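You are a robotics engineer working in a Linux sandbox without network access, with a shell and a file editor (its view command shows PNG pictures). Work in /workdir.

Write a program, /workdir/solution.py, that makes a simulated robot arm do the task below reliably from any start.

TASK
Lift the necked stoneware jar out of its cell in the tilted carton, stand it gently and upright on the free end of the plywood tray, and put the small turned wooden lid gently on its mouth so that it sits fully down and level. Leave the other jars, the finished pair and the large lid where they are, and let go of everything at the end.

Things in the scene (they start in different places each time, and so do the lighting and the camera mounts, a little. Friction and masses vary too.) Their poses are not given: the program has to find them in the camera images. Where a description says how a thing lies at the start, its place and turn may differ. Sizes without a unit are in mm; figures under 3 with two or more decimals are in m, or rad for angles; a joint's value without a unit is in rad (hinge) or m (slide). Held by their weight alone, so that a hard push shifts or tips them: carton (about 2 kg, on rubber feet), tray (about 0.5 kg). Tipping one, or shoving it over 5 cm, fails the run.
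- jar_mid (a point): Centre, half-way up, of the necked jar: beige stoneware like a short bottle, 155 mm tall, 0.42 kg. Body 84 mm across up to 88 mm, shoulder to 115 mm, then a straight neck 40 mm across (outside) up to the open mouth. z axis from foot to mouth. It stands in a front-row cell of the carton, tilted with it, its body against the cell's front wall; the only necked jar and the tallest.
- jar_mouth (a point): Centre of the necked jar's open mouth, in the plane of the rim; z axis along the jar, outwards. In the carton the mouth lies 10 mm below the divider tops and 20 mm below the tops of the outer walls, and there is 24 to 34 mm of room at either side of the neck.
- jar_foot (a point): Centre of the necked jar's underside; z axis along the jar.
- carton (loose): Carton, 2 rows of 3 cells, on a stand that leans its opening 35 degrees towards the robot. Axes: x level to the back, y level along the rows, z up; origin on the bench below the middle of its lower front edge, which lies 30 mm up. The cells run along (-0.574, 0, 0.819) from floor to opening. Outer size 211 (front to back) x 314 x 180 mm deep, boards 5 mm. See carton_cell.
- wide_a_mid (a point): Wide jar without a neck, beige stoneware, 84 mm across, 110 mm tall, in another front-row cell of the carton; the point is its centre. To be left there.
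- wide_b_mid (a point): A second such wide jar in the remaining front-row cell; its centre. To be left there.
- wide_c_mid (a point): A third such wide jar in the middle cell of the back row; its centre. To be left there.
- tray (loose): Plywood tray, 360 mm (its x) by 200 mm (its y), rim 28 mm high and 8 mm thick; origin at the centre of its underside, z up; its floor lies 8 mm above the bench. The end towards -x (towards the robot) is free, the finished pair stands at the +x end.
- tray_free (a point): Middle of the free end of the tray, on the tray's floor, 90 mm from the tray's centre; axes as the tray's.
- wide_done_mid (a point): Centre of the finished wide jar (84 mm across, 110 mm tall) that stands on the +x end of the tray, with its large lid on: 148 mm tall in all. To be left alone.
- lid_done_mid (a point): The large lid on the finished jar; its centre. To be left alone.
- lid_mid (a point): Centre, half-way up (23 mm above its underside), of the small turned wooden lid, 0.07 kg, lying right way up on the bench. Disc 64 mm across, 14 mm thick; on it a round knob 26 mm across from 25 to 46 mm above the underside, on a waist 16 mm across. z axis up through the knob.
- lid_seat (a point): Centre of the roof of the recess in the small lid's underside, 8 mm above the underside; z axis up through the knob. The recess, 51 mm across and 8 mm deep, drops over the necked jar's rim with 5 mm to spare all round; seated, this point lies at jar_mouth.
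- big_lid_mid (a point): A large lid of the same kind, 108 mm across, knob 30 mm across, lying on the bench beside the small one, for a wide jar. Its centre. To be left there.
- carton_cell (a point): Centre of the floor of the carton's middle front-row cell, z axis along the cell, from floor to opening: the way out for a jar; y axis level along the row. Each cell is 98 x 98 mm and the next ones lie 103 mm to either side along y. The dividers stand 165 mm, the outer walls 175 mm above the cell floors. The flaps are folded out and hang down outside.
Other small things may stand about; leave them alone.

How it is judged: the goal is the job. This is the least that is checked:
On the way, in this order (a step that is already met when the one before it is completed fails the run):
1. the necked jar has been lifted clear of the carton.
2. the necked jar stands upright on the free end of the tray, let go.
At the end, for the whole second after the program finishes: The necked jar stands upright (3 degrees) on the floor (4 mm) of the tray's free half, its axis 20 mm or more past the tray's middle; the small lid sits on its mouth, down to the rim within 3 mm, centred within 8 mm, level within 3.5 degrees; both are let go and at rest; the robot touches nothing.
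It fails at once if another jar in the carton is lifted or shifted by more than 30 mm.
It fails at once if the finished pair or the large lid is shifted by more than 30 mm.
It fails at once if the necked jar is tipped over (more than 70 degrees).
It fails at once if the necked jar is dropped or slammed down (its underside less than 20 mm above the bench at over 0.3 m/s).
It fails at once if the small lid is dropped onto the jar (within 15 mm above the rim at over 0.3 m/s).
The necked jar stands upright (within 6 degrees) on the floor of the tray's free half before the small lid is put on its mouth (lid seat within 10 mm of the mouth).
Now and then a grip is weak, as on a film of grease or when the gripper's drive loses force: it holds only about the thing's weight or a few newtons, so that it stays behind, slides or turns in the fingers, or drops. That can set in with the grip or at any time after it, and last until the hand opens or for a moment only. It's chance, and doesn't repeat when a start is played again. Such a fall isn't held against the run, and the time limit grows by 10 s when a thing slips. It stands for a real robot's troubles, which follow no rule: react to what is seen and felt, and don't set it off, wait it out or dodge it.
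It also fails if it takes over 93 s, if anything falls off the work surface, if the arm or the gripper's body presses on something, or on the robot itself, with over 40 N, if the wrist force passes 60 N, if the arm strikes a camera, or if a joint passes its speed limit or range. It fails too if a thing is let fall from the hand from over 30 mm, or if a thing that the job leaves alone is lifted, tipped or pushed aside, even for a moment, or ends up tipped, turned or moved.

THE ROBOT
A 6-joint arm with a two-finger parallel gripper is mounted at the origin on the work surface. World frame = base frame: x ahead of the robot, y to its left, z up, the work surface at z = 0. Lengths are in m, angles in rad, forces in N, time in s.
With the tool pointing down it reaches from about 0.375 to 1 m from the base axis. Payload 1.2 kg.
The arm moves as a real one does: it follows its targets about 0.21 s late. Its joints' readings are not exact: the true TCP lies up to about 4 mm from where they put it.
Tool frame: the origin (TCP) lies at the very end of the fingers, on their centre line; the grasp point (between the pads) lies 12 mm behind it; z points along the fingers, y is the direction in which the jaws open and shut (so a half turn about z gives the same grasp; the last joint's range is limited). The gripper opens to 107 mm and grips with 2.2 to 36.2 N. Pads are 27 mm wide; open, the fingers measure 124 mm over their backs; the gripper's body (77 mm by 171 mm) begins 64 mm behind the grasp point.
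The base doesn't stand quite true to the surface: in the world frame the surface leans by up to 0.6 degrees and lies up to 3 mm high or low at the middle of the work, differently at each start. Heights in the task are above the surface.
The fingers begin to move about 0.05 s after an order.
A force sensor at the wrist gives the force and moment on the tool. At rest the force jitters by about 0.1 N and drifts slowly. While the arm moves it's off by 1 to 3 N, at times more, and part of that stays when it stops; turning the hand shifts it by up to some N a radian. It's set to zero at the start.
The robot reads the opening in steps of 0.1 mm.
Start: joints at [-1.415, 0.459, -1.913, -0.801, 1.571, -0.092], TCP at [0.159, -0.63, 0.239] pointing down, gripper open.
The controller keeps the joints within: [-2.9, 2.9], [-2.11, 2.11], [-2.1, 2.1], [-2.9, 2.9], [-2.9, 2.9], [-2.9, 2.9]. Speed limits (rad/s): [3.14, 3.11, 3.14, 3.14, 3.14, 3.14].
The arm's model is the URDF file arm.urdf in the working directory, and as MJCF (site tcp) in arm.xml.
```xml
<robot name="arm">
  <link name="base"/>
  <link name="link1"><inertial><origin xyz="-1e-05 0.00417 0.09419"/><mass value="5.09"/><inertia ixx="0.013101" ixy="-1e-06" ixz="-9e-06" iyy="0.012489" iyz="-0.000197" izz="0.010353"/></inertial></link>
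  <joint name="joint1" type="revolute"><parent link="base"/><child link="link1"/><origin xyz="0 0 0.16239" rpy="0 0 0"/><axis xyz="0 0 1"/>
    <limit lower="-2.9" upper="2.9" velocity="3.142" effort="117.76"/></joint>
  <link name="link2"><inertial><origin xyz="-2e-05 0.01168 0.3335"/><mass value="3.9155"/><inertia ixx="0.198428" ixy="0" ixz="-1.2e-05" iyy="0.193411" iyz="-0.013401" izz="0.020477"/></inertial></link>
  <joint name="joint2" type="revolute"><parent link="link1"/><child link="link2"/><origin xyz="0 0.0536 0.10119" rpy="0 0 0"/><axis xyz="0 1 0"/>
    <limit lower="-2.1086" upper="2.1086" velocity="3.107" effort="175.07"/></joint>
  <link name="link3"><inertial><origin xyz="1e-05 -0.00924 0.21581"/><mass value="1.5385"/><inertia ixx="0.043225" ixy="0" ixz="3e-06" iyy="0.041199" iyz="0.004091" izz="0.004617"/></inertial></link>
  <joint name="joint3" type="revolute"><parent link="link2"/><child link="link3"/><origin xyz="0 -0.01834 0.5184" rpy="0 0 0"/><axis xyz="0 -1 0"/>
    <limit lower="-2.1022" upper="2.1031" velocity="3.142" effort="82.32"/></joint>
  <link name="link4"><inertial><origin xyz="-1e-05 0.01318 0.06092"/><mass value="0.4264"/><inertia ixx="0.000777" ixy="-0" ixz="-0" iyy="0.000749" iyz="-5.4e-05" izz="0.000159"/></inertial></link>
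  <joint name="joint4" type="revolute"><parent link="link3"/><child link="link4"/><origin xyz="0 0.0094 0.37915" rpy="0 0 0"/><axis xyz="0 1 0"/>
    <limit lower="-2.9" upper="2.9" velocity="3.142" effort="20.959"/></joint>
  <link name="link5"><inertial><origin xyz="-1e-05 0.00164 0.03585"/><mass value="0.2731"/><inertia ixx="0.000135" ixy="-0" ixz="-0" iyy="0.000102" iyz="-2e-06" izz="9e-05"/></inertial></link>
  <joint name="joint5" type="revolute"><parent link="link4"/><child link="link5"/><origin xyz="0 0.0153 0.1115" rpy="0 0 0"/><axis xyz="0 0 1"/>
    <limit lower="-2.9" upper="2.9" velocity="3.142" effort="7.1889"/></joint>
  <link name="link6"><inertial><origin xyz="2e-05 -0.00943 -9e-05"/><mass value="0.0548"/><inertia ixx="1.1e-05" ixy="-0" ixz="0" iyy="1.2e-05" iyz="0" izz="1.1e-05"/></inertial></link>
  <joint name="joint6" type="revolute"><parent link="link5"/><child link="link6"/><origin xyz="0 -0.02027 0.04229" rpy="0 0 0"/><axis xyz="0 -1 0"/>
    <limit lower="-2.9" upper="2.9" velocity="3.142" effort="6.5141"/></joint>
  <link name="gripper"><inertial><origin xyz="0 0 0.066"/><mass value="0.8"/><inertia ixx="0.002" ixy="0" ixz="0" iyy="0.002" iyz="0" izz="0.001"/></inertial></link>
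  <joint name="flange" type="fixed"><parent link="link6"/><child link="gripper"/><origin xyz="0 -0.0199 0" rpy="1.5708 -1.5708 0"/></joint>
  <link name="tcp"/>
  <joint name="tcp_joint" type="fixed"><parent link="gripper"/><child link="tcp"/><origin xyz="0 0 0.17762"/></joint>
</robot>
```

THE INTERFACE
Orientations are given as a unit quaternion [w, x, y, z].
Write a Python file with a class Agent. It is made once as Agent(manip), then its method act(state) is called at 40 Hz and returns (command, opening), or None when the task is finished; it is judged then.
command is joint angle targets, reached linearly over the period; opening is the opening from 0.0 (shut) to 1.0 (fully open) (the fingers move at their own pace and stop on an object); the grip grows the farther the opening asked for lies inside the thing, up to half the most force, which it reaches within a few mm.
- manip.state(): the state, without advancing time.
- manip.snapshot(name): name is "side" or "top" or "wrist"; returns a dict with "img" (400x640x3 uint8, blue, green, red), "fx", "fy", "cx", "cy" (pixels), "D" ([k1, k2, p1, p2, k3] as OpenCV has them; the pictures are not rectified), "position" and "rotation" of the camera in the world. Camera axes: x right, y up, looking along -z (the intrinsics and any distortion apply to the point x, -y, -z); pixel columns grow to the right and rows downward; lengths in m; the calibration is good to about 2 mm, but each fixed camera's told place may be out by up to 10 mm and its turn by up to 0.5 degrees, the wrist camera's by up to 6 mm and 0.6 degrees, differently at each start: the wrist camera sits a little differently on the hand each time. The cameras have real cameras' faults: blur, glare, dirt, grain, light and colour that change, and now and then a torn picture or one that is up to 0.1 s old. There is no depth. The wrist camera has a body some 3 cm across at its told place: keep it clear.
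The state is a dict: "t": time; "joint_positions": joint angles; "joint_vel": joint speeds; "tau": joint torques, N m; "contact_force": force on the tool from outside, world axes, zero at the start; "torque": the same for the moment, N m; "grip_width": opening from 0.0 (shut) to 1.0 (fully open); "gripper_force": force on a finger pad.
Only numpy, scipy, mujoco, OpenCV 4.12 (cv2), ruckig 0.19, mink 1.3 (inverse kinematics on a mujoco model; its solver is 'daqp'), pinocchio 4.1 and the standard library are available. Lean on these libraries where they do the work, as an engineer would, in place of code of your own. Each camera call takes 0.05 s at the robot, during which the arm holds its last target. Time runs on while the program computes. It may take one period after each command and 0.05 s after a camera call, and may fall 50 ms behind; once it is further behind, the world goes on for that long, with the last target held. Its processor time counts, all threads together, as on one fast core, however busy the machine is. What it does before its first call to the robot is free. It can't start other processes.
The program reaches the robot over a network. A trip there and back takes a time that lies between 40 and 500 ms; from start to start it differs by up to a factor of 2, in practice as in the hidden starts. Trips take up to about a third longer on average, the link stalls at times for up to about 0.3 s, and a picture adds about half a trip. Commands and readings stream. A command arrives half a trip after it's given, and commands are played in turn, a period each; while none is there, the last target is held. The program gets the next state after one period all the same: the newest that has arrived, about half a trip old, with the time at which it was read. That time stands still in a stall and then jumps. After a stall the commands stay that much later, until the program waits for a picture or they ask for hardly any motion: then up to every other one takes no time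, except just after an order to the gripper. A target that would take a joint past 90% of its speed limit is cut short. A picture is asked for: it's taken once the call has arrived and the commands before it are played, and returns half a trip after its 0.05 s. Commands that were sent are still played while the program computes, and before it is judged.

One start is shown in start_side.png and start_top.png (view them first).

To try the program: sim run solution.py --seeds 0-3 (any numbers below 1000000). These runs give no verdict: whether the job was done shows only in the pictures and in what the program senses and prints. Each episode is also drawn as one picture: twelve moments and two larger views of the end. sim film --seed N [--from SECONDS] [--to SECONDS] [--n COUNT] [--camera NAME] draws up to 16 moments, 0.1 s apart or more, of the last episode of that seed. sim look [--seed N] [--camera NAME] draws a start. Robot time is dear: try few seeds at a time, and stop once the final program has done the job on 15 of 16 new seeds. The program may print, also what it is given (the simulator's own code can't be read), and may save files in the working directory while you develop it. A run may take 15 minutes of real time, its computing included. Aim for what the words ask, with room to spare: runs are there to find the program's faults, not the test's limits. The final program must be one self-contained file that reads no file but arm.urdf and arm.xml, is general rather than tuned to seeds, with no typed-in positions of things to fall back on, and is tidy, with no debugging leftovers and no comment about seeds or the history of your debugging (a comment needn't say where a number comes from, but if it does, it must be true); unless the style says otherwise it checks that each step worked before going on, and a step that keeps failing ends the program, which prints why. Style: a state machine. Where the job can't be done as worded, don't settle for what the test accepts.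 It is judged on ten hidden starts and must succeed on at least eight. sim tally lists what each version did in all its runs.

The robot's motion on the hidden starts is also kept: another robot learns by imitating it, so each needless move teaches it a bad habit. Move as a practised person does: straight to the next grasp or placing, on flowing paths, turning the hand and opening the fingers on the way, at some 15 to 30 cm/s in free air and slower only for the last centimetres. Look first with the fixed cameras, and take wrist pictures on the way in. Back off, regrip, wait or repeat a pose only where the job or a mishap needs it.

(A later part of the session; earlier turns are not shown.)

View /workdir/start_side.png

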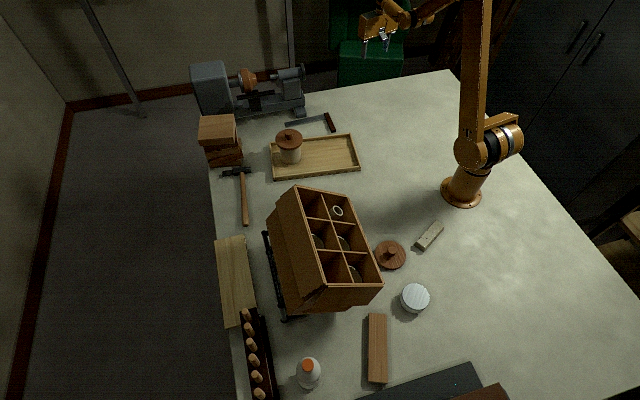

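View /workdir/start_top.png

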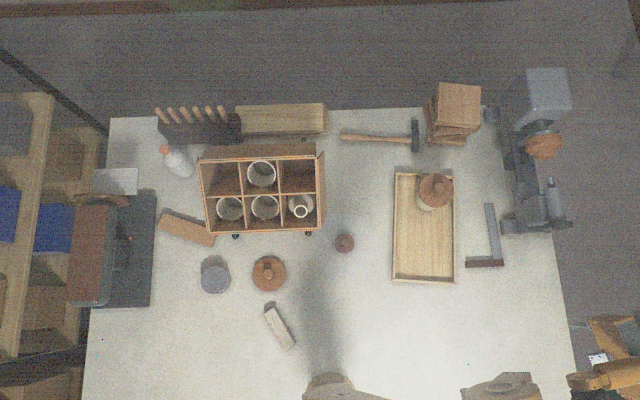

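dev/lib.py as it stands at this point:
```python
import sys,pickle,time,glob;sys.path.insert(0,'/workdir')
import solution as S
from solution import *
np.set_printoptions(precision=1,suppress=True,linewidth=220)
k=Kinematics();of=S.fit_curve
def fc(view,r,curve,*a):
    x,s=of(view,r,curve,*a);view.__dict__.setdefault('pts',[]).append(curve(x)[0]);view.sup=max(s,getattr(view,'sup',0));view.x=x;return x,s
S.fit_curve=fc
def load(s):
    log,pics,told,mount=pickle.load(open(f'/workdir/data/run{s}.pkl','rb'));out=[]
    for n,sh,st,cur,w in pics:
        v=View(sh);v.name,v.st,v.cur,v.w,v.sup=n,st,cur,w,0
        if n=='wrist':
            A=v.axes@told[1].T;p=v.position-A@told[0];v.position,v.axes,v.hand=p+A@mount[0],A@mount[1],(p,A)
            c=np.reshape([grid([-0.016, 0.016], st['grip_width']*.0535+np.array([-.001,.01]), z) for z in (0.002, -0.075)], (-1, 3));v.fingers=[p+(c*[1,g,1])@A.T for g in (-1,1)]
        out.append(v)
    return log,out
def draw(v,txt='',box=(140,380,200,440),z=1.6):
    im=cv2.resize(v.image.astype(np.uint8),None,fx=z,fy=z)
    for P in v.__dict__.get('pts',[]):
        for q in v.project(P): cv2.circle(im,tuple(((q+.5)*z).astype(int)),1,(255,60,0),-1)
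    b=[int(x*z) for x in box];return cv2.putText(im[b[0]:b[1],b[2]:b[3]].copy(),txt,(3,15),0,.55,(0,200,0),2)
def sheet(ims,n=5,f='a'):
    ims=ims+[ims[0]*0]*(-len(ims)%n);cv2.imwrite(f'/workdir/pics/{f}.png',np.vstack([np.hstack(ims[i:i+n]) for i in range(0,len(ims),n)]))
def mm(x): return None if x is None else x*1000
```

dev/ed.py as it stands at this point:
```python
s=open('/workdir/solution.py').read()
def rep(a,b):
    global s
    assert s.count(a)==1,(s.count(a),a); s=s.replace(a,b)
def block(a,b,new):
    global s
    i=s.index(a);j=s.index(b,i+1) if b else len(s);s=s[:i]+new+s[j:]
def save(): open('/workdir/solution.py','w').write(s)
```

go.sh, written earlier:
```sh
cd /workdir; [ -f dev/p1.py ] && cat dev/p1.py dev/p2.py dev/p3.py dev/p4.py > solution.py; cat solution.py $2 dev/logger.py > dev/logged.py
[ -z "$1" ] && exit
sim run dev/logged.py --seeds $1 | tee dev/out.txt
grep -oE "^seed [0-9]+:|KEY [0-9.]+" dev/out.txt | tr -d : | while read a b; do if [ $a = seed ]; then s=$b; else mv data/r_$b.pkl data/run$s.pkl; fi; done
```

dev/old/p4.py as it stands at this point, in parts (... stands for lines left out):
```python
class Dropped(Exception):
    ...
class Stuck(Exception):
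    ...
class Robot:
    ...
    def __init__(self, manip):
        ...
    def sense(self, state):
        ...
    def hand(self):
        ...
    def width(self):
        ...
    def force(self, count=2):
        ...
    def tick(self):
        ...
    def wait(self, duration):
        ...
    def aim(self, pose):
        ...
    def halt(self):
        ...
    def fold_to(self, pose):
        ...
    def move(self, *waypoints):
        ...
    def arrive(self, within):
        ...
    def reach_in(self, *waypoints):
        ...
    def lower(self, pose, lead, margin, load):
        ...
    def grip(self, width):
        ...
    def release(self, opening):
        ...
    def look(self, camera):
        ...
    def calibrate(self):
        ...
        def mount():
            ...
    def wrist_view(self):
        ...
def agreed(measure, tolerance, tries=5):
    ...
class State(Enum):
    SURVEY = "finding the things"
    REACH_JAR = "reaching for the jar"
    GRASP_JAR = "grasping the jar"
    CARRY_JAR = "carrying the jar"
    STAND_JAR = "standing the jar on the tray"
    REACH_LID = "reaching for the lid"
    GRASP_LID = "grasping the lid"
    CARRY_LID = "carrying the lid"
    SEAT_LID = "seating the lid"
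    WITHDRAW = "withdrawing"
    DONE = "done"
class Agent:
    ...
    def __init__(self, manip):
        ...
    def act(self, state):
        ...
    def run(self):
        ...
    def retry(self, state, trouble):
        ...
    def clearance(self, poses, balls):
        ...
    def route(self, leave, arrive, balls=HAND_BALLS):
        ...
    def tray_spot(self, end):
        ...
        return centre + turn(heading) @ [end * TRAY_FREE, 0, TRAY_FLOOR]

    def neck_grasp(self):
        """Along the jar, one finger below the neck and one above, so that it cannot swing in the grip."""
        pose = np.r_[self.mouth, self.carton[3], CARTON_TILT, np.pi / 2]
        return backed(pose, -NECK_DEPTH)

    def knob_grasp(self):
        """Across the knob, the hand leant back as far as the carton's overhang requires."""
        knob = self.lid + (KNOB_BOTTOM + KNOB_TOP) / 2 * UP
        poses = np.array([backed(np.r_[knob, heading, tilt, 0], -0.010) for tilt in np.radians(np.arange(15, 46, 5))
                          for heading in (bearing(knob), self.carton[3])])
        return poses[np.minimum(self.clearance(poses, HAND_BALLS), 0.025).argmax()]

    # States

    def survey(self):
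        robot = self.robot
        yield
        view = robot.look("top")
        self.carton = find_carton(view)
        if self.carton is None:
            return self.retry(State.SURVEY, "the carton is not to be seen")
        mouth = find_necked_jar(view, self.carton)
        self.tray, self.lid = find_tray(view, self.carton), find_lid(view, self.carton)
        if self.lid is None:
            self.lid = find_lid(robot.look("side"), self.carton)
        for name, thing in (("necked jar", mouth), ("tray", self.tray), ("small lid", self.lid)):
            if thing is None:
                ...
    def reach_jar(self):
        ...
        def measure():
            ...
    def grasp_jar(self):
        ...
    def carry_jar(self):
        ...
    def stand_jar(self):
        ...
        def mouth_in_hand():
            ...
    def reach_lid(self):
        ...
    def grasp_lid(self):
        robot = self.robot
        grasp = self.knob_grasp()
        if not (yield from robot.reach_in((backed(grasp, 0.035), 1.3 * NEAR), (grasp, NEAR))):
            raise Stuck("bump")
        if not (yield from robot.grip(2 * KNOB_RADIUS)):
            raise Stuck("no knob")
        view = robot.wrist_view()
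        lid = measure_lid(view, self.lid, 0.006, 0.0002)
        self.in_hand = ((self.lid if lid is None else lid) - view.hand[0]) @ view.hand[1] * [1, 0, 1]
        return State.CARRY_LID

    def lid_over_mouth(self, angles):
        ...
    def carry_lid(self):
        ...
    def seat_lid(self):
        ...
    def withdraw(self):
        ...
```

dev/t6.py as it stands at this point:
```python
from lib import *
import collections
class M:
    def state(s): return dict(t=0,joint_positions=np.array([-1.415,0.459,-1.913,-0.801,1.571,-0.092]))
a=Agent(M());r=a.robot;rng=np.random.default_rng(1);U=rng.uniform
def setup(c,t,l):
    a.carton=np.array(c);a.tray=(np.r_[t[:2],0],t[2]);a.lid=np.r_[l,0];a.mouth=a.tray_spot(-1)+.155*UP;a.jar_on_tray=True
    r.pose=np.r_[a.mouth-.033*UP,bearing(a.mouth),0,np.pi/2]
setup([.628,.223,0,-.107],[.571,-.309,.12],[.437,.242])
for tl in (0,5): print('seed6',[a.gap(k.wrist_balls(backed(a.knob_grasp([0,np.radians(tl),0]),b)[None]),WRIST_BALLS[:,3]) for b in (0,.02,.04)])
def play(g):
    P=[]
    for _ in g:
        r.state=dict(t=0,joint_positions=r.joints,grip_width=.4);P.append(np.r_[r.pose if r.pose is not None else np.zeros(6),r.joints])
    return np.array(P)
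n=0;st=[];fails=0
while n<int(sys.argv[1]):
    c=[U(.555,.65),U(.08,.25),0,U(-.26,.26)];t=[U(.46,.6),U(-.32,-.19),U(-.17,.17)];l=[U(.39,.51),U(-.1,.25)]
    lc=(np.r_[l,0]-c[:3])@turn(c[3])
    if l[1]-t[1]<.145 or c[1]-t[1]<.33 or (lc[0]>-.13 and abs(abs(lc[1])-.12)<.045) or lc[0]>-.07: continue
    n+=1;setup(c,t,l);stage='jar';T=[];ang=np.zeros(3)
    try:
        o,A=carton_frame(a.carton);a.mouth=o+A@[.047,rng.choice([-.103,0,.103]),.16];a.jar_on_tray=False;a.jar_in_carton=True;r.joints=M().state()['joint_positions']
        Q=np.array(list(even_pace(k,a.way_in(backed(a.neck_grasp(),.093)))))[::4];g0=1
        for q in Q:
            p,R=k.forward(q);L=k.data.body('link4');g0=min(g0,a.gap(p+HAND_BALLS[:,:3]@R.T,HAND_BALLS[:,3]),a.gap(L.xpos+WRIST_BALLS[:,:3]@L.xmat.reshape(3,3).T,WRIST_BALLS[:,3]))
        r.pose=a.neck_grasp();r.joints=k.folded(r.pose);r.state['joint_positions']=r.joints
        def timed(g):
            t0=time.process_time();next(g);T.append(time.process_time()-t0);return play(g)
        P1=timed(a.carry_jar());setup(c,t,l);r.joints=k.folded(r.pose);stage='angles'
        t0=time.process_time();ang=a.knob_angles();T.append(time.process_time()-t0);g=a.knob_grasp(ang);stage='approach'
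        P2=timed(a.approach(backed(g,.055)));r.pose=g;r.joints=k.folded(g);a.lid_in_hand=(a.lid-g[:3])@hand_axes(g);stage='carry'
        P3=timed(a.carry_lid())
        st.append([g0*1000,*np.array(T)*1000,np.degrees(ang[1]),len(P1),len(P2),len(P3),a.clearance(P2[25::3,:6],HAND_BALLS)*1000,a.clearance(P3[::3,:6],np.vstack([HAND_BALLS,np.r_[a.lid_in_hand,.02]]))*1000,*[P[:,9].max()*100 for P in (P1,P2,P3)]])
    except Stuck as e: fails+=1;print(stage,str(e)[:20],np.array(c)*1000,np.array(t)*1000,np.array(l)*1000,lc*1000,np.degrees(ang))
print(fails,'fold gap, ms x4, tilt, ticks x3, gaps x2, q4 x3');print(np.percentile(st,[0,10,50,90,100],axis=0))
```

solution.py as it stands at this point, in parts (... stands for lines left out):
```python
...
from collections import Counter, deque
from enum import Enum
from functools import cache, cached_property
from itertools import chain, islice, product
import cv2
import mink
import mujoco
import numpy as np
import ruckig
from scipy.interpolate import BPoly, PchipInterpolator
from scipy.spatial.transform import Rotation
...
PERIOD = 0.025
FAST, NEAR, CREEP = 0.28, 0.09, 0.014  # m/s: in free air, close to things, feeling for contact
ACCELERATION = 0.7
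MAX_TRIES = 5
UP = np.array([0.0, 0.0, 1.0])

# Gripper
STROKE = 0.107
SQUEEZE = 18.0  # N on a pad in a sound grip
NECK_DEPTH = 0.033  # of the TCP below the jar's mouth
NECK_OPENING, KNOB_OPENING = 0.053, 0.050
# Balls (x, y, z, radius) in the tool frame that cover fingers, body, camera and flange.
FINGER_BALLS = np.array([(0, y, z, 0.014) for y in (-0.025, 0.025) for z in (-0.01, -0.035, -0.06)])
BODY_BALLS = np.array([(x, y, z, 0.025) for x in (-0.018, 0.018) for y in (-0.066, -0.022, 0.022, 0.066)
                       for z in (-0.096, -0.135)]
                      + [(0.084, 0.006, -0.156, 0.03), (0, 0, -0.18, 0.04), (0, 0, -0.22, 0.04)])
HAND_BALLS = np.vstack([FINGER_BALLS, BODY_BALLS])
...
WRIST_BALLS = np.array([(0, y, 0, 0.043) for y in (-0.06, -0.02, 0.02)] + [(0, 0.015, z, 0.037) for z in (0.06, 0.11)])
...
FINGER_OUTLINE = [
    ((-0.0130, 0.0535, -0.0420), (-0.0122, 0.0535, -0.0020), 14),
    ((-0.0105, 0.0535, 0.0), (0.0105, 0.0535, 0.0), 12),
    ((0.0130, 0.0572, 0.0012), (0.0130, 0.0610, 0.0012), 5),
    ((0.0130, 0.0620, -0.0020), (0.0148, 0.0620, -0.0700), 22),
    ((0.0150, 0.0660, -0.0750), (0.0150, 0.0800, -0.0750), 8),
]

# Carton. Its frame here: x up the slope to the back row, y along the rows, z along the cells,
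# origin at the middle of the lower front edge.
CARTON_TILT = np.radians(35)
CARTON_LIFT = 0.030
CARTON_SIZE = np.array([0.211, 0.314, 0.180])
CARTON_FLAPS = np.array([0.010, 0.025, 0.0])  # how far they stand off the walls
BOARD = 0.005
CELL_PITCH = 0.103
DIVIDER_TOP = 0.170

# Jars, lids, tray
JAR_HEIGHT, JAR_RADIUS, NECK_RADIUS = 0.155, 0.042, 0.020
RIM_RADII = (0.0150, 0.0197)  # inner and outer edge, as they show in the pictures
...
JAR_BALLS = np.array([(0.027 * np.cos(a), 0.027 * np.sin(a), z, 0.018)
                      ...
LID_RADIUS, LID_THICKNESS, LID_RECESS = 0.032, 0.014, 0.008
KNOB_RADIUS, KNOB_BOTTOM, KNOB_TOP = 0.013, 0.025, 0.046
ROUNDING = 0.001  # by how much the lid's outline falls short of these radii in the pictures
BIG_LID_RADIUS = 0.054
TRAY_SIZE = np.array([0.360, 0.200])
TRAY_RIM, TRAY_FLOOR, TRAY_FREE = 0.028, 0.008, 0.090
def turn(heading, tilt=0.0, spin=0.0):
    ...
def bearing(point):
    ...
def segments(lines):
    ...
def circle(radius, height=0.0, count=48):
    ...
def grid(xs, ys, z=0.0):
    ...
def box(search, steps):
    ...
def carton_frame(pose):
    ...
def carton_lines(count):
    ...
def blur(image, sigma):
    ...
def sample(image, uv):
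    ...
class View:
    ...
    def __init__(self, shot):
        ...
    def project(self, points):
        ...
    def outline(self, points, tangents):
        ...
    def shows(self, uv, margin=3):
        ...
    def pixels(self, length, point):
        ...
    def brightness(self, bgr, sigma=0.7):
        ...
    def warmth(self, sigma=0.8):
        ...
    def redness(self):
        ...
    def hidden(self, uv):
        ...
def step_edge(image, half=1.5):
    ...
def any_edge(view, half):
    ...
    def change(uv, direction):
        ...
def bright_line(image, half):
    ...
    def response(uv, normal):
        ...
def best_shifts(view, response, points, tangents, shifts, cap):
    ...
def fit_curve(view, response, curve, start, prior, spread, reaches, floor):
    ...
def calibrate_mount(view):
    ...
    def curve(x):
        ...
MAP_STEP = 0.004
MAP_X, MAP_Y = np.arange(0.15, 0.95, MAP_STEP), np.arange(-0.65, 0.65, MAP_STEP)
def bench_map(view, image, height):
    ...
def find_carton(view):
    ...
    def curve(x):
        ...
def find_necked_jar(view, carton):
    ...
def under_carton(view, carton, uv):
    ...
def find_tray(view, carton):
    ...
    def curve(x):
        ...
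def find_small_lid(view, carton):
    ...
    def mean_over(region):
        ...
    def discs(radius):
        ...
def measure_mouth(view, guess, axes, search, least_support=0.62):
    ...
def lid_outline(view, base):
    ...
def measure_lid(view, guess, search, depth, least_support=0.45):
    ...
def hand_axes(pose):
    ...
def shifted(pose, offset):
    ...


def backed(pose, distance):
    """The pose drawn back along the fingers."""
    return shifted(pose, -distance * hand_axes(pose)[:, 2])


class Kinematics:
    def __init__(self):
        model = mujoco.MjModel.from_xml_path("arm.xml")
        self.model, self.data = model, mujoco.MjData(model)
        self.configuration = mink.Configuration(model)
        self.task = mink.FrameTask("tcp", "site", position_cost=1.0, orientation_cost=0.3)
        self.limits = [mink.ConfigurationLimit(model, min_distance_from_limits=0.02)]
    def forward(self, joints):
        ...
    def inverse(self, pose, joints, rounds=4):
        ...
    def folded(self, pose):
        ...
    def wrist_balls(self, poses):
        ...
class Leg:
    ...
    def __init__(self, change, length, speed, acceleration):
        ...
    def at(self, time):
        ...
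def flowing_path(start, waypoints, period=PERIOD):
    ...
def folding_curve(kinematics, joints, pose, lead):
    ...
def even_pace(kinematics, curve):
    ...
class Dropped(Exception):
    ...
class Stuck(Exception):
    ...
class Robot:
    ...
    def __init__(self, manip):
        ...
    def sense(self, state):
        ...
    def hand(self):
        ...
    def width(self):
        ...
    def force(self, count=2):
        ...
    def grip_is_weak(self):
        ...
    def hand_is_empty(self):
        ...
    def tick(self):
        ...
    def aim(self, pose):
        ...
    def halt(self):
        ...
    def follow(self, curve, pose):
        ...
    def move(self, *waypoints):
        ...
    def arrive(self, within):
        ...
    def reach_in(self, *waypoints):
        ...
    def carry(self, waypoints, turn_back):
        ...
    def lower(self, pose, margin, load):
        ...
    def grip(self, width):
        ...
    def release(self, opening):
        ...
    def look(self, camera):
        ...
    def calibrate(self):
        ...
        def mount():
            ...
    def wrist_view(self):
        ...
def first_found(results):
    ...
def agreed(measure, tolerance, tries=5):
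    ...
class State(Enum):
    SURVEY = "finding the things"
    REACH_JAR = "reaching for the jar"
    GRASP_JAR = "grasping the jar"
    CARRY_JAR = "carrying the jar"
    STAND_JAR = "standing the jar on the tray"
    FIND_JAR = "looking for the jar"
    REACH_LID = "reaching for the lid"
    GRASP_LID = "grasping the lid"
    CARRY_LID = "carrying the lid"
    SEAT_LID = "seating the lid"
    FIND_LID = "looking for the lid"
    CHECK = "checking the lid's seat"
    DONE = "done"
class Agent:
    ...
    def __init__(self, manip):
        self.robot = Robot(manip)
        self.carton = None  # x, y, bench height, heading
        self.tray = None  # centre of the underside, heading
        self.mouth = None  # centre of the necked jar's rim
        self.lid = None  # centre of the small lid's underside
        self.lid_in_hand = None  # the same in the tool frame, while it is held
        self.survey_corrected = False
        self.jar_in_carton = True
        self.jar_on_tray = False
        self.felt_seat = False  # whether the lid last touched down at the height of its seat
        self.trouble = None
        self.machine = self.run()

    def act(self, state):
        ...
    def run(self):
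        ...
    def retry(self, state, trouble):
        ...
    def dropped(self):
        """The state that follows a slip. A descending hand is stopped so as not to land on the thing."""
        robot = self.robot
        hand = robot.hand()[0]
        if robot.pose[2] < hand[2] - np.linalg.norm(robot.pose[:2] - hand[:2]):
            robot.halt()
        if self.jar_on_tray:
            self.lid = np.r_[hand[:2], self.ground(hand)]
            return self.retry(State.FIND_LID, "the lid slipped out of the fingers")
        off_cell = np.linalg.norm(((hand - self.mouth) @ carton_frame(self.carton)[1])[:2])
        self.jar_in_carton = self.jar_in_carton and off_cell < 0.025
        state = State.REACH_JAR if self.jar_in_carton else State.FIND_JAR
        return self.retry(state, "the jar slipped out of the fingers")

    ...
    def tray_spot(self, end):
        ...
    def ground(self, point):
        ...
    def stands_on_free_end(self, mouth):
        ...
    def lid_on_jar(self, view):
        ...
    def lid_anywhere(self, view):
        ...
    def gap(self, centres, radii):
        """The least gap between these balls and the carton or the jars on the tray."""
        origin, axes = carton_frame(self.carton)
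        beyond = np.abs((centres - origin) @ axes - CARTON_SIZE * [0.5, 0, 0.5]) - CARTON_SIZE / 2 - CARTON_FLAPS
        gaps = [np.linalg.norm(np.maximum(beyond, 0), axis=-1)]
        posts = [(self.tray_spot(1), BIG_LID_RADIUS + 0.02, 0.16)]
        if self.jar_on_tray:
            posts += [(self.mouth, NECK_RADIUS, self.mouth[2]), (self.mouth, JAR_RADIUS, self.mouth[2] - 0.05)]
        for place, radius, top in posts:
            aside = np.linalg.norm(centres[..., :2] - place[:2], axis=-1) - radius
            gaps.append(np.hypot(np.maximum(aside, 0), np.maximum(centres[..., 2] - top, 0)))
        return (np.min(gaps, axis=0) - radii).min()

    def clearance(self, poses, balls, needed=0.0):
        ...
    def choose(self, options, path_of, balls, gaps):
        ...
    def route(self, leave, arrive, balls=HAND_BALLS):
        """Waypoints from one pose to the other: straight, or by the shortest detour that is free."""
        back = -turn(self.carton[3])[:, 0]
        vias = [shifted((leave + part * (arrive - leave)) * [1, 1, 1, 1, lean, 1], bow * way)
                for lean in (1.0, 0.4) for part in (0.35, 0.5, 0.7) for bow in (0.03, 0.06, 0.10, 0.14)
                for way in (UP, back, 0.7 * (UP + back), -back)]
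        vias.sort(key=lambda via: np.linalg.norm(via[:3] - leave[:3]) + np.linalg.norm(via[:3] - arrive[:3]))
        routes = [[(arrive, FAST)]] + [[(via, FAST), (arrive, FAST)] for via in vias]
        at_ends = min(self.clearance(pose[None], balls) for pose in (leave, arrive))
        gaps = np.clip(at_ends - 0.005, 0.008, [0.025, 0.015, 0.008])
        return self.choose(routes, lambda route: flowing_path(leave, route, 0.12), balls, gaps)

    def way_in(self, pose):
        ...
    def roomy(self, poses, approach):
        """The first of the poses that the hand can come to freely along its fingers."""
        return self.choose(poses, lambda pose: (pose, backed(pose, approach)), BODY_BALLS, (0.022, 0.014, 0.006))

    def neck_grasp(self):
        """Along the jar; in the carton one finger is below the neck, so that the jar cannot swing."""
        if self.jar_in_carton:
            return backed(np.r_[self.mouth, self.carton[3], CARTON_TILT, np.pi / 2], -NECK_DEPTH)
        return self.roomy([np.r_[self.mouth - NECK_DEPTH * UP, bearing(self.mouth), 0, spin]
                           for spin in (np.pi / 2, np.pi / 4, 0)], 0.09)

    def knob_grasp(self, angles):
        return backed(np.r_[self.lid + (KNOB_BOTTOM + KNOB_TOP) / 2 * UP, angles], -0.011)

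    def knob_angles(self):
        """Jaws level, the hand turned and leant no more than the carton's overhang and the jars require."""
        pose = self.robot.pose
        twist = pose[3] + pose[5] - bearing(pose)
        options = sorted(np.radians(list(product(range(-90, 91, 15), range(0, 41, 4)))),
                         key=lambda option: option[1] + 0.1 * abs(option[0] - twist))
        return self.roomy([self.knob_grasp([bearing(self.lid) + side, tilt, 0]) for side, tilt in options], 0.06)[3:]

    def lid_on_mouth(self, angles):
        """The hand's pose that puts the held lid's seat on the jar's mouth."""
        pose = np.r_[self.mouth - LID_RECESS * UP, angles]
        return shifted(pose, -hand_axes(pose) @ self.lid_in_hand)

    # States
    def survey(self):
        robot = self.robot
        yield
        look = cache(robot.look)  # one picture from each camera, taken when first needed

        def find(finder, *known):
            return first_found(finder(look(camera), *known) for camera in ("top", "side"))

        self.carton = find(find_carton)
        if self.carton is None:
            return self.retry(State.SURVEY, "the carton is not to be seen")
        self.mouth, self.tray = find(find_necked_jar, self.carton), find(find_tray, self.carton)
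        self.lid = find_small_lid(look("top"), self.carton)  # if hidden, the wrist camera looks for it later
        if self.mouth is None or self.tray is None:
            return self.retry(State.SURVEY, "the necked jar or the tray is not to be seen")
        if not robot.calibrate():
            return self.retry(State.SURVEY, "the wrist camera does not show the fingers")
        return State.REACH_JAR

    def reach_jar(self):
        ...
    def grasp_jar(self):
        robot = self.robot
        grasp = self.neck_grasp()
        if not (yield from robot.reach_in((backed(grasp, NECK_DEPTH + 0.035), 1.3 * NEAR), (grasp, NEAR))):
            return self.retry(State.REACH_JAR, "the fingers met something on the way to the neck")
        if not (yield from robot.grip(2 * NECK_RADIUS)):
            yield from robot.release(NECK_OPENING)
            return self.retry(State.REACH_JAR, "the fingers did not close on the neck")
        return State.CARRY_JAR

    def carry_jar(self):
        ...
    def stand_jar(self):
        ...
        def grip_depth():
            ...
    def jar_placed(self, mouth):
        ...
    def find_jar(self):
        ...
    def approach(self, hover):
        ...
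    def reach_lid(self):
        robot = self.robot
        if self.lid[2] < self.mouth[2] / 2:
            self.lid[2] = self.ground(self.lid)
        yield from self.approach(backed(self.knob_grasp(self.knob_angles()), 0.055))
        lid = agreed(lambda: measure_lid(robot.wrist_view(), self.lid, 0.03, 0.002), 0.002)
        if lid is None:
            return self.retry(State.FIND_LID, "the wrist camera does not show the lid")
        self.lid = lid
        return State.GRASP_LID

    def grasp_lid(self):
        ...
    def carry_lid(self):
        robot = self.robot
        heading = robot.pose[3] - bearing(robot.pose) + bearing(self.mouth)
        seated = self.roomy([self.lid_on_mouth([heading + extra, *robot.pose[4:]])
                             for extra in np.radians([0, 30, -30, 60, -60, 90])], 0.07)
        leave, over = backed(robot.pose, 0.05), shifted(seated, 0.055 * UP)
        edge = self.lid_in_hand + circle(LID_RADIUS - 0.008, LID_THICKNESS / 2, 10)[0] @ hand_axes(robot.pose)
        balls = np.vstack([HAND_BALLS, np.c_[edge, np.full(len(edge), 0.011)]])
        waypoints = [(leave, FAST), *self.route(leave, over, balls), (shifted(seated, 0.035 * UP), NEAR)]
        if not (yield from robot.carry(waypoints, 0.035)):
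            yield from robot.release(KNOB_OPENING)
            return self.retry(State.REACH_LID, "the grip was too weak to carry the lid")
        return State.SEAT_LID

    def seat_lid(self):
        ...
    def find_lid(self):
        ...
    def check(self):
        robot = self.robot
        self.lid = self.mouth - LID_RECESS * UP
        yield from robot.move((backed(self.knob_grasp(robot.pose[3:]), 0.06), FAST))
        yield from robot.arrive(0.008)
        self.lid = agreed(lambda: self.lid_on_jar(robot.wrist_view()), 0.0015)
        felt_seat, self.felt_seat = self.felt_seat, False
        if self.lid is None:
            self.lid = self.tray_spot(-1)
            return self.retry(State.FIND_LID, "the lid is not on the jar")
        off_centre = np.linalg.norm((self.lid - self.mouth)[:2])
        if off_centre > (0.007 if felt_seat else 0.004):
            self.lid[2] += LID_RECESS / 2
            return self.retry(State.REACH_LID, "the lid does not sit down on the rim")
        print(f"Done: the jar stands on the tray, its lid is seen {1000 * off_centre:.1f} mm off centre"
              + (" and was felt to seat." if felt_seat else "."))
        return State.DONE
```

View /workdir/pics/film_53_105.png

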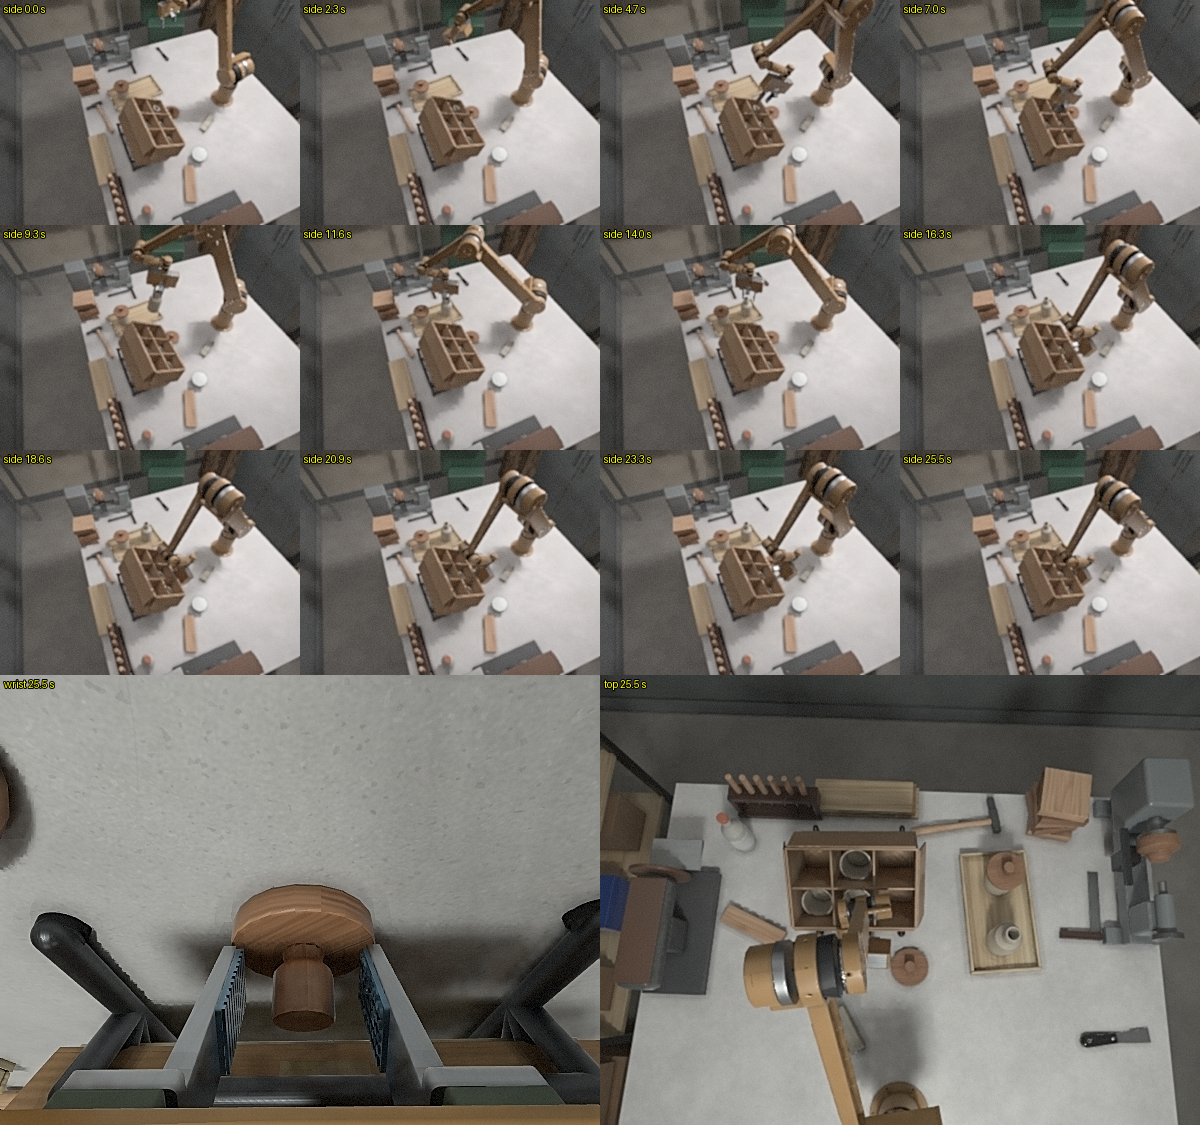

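```bash
cd /workdir; echo 'MAX_TRIES=2' > dev/two.py; bash dev/go.sh 105 dev/two.py | head -9; cat > dev/t15.py <<'E'
from lib import *
log,V=load(105);w=V[-1].w;o,A=carton_frame(w['carton']);print(mm(w['carton']),mm(w['lid']),mm((w['lid']-w['carton'][:3])@turn(w['carton'][3])))
L=[l for l in log if l[3]=='grasp_lid'];f0,t0=L[3][0]['contact_force'],L[3][0]['torque'];i=[l is L[0] for l in log].index(True)
for st,q,_,c in log[i+30:i+62:2]:
    p,R=k.forward(st['joint_positions']);print(c,mm(p-w['lid']),mm((p-o)@A),'tilt %.0f'%np.degrees(np.arccos(-R[2,2])),'Ftool',(st['contact_force']-f0)@R,'T',(st['torque']-t0)@R*100,q[2]*100)
ims=[]
def flap(v,o,A):
    v.pts=[o+np.linspace([-u,-.157,a],[-u,.157,a],n)@A.T for u,a,n in ((.007,.18,40),(.02,.11,20),(.03,.11,40),(.04,.11,80))]
for s in (105,4):
  V=load(s)[1];o,A=carton_frame(V[-1].w['carton'])
  for c in ('reach_jar','reach_lid' if s==105 else 'find_lid'):
    v=[v for v in V if v.cur==c][-1];flap(v,o,A);ims.append(draw(v,c,(0,400,0,640),1.5))
sheet(ims,2)
E
python3 dev/t15.py
```

View /workdir/pics/a.png

```text
seed 105: ran (19.91 s, 0.11 s of it while the program computed)
  peaks (forces smoothed over 0.04 s; joint_speed as a share of its limit): {'wrist_N': 22.72, 'joint_speed': 0.45}
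  printed:
    touch 0.5 margin 7 tilt -0
    16.6 s: the fingers met something on the way to the knob; next: reaching for the lid.
    18.5 s: the fingers met something on the way to the knob; next: reaching for the lid.
    Gave up reaching for the lid: 2 tries failed, the last because the fingers met something on the way to the knob.
    KEY 0.31201 survey 0.0 reach_jar 0.5 grasp_jar 5.0 carry_jar 6.7 stand_jar 10.1 reach_lid 12.9 grasp_lid 15.7 reach_lid 16.6 grasp_lid 17.6
seed 105 drawn, picture: /workdir/pics/film_54_105.png
[570.8 135.4   0.5  21.8] [490.3 122.9   0.2] [-80.7 -10.8  -0.3]
grasp_lid [-9.8  0.2 47.7] [-64.1 -10.3  66.2] tilt 36 Ftool [ 2.2  0.4 -0.9] T [ 1.2 15.1 -1.1] -197.28519977602147
grasp_lid [-8.3  0.1 44.1] [-65.  -10.5  62.3] tilt 36 Ftool [ 3.8  0.5 -1.6] T [ 1.  33.5 -2.5] -196.93984809591012
reach_lid [-6.7 -0.1 40.3] [-65.8 -10.7  58.3] tilt 36 Ftool [ 6.9  0.4 -2.6] T [ 1.9 53.3 -4.2] -199.96621101680148
reach_lid [-5.2 -0.2 36.5] [-66.8 -10.9  54.4] tilt 36 Ftool [ 9.4 -0.1 -3.4] T [ 1.2 68.2 -6.4] -199.99962962255216
reach_lid [-3.8 -0.3 32.9] [-67.7 -11.   50.6] tilt 35 Ftool [10.4  0.1 -4. ] T [ 2.1 80.2 -6.1] -200.12528900151563
reach_lid [-2.7 -0.4 30.2] [-68.4 -11.1  47.8] tilt 35 Ftool [ 5.8  0.4 -1.1] T [ 1.9 47.3 -2.1] -200.402606929951
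reach_lid [-2.7 -0.4 30.4] [-68.3 -11.1  48. ] tilt 36 Ftool [3.2 0.5 1.2] T [ 1.7 38.2 -2.9] -200.84913584741474
reach_lid [-3.6 -0.6 32.8] [-67.6 -11.2  50.4] tilt 36 Ftool [2.5 0.2 0.9] T [ 2.2 29.4 -1.8] -201.40401552554178
reach_lid [-4.7 -0.5 36. ] [-66.7 -11.2  53.6] tilt 36 Ftool [ 2.4 -0.1  0.4] T [ 1.9 31.5 -1.9] -202.0052737816572
reach_lid [-5.9 -0.4 39.3] [-65.8 -11.   57. ] tilt 36 Ftool [1.9 0.1 0.4] T [ 2.3 23.6 -1. ] -202.5918476156265
reach_lid [-7.3 -0.3 42.5] [-65.1 -10.9  60.5] tilt 36 Ftool [0.7 0.3 0.2] T [ 1.4 10.7 -0. ] -203.1110275452082
reach_lid [-9.1 -0.2 46.1] [-64.5 -10.7  64.4] tilt 36 Ftool [-0.3  0.5  0.3] T [ 0.8 -0.   0.8] -203.51017545644345
reach_lid [-11.2  -0.   49.9] [-64.  -10.5  68.8] tilt 36 Ftool [0.1 0.5 0.5] T [ 0.4 -2.1  1.4] -203.75234282728317
reach_lid [-14.    0.1  54.1] [-63.9 -10.4  73.7] tilt 36 Ftool [-0.2 -0.1  0.5] T [ 2.2 -1.1  0.3] -203.8612065398009
reach_lid [-16.6   0.2  58.3] [-63.7 -10.2  78.7] tilt 36 Ftool [-0.6  0.   0.3] T [ 2.  -0.1  0.5] -203.8905875605927
reach_lid [-19.1   0.4  62.2] [-63.4 -10.   83.4] tilt 36 Ftool [-0.5  0.1  0.6] T [ 0.6 -1.   1.4] -203.89183005549302
```

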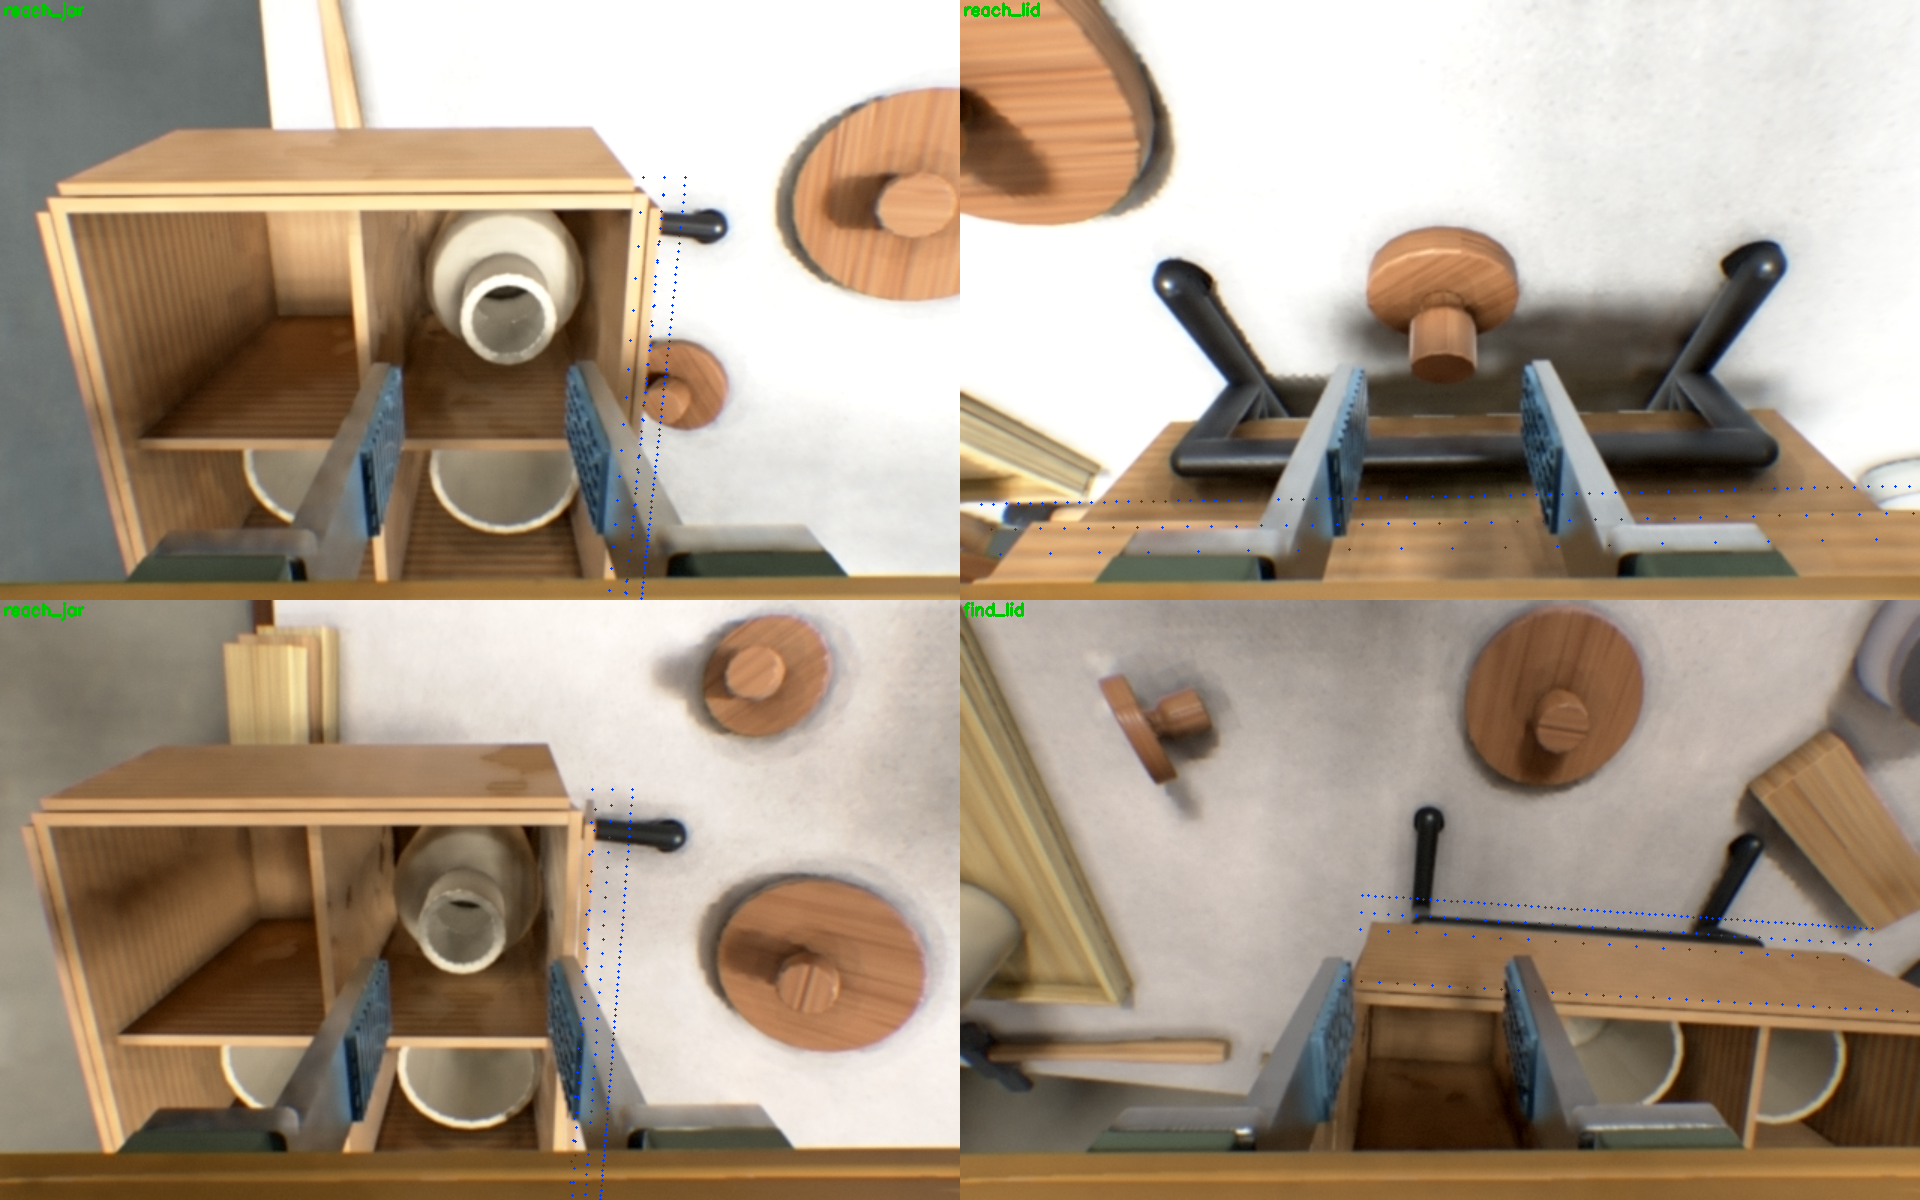

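```bash
cd /workdir; cat > dev/e12.py <<'E'
from ed import *
rep("CARTON_FLAPS = np.array([0.010, 0.025, 0.0])  # how far they stand off the walls",
    "FLAP_HEIGHTS, FLAP_FLARE = (0.100, 0.180), (0.033, 0.013)  # the flaps stand off the walls most at their free edge")
rep('''        beyond = np.abs((centres - origin) @ axes - CARTON_SIZE * [0.5, 0, 0.5]) - CARTON_SIZE / 2 - CARTON_FLAPS
''','''        local = (centres - origin) @ axes
        flaps = np.interp(local[..., 2:], FLAP_HEIGHTS, FLAP_FLARE) * [1, 1, 0]
        beyond = np.abs(local - CARTON_SIZE * [0.5, 0, 0.5]) - CARTON_SIZE / 2 - flaps
''')
rep("class Kinematics:",'''def standoff(pose, distance):
    """The pose drawn back and, if it leans far, raised a little, for which the elbow has more room."""
    return np.r_[backed(pose, distance)[:4], min(pose[4], np.radians(32)), pose[5]]


class Kinematics:''')
rep("lambda pose: (pose, backed(pose, approach)), BODY_BALLS, (0.022, 0.014, 0.006))","lambda pose: (pose, standoff(pose, approach)), BODY_BALLS, (0.018, 0.01, 0.003))")
block("    def knob_grasp(","    def lid_on_mouth",'''    def knob_grasp(self):
        """Jaws level, the hand turned and leant no more than the carton's overhang and the jars require.

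        Deep under the overhang the hand stops short and holds the knob in the pads' leading corner.
        """
        pose, knob = self.robot.pose, self.lid + (KNOB_BOTTOM + KNOB_TOP) / 2 * UP
        twist = np.degrees(pose[3] + pose[5] - bearing(pose))
        options = [*product(range(-90, 91, 15), range(0, 37, 4), [0.0]),
                   *product(range(-45, 31, 5), range(30, 43, 3), (0.006, 0.011))]
        side, tilt, short = np.array(options).T
        heading, lean = bearing(knob) + np.radians(side), np.radians(tilt)
        ahead = KNOB_DEPTH * np.sin(lean) - short
        offsets = np.c_[ahead * np.cos(heading), ahead * np.sin(heading), -KNOB_DEPTH * np.cos(lean)]
        poses = np.c_[knob + offsets, heading, lean, np.zeros(len(options))]
        return self.roomy(poses[np.lexsort((tilt + 0.1 * np.abs(side - twist), short))], 0.06)

''')
rep("NECK_OPENING, KNOB_OPENING =","KNOB_DEPTH = 0.011  # of the TCP beyond the middle of the lid's knob\nNECK_OPENING, KNOB_OPENING =")
rep('''        yield from self.approach(backed(self.knob_grasp(self.knob_angles()), 0.055))
''','''        grasp = self.knob_grasp()
        yield from self.approach(standoff(grasp, 0.055))
''')
rep('''        self.lid = lid
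        return State.GRASP_LID''','''        self.lid, self.lid_grasp = lid, shifted(grasp, lid - self.lid)
        if self.clearance(self.lid_grasp[None], BODY_BALLS) < 0.002:
            return self.retry(State.REACH_LID, "the lid lies closer to the carton than it seemed")
        return State.GRASP_LID''')
rep('''        robot = self.robot
        grasp = self.knob_grasp(robot.pose[3:])
        if not (yield from robot.reach_in((backed(grasp, 0.035)''','''        robot, grasp = self.robot, self.lid_grasp
        if not (yield from robot.reach_in((standoff(grasp, 0.035)''')
rep("backed(robot.pose, 0.05), shifted(seated","standoff(robot.pose, 0.05), shifted(seated")
rep('''        self.lid = self.mouth - LID_RECESS * UP
        yield from robot.move((backed(self.knob_grasp(robot.pose[3:]), 0.06), FAST))''','''        yield from robot.move((standoff(self.lid_on_mouth(robot.pose[3:]), 0.06), FAST))''')
rep("        self.survey_corrected = False","        self.lid_grasp = None  # the hand's pose for taking it\n        self.survey_corrected = False")
rep("the fingers met something on the way to the knob","the hand met something on the way to the knob")
rep("the fingers met something on the way to the neck","the hand met something on the way to the neck")
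rep("np.clip(at_ends - 0.005, 0.008, [0.025, 0.015, 0.008])","np.clip(at_ends - 0.004, 0.001, [0.022, 0.014, 0.006])")
save()
E
python3 dev/e12.py; sed -i 's/ang=a.knob_angles();/g=a.knob_grasp();ang=g[3:];/; s/g=a.knob_grasp(ang);//; s/backed(g,.055)/standoff(g,.055)/; /^for tl in/d' dev/t6.py;  OMP_NUM_THREADS=1 python3 dev/t6.py 500; bash dev/go.sh 105
```

```text
0 fold gap, ms x4, tilt, ticks x3, gaps x2, q4 x3
[[ 31.2   6.1   1.2   5.5   7.2   0.  120.   72.   86.    1.7   3.3 233.7 232.4 169.1]
 [ 36.    7.5   1.5   6.1   7.7   0.  128.   77.9  91.   22.    7.  242.1 240.5 203.7]
 [ 36.   16.4  15.3   7.7   9.9  16.  145.   90.  101.   25.3   7.  251.2 249.7 232.2]
 [ 36.2  32.7  33.5  17.9  22.7  28.2 164.  111.  121.1  28.6   7.1 260.9 259.4 257.9]
 [ 36.3  59.3 507.6  69.   82.   42.  179.  121.  131.   30.4   7.1 268.  266.7 273.2]]
seed 105: ran (24.52 s, 0.33 s of it while the program computed)
  peaks (forces smoothed over 0.04 s; joint_speed as a share of its limit): {'wrist_N': 10.71, 'joint_speed': 0.45}
  printed:
    touch 1.2 margin 7 tilt 0
    touch -0.8 margin 6 tilt 42
    Done: the jar stands on the tray, its lid is seen 0.4 mm off centre and was felt to seat.
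    lid off [-0.2 -0.3 -0.3]
    KEY 0.31201 survey 0.0 reach_jar 0.6 grasp_jar 5.1 carry_jar 6.8 stand_jar 10.1 reach_lid 12.8 grasp_lid 15.8 carry_lid 17.4 seat_lid 20.2 check 22.1
seed 105 drawn, picture: /workdir/pics/film_55_105.png
1 run
```

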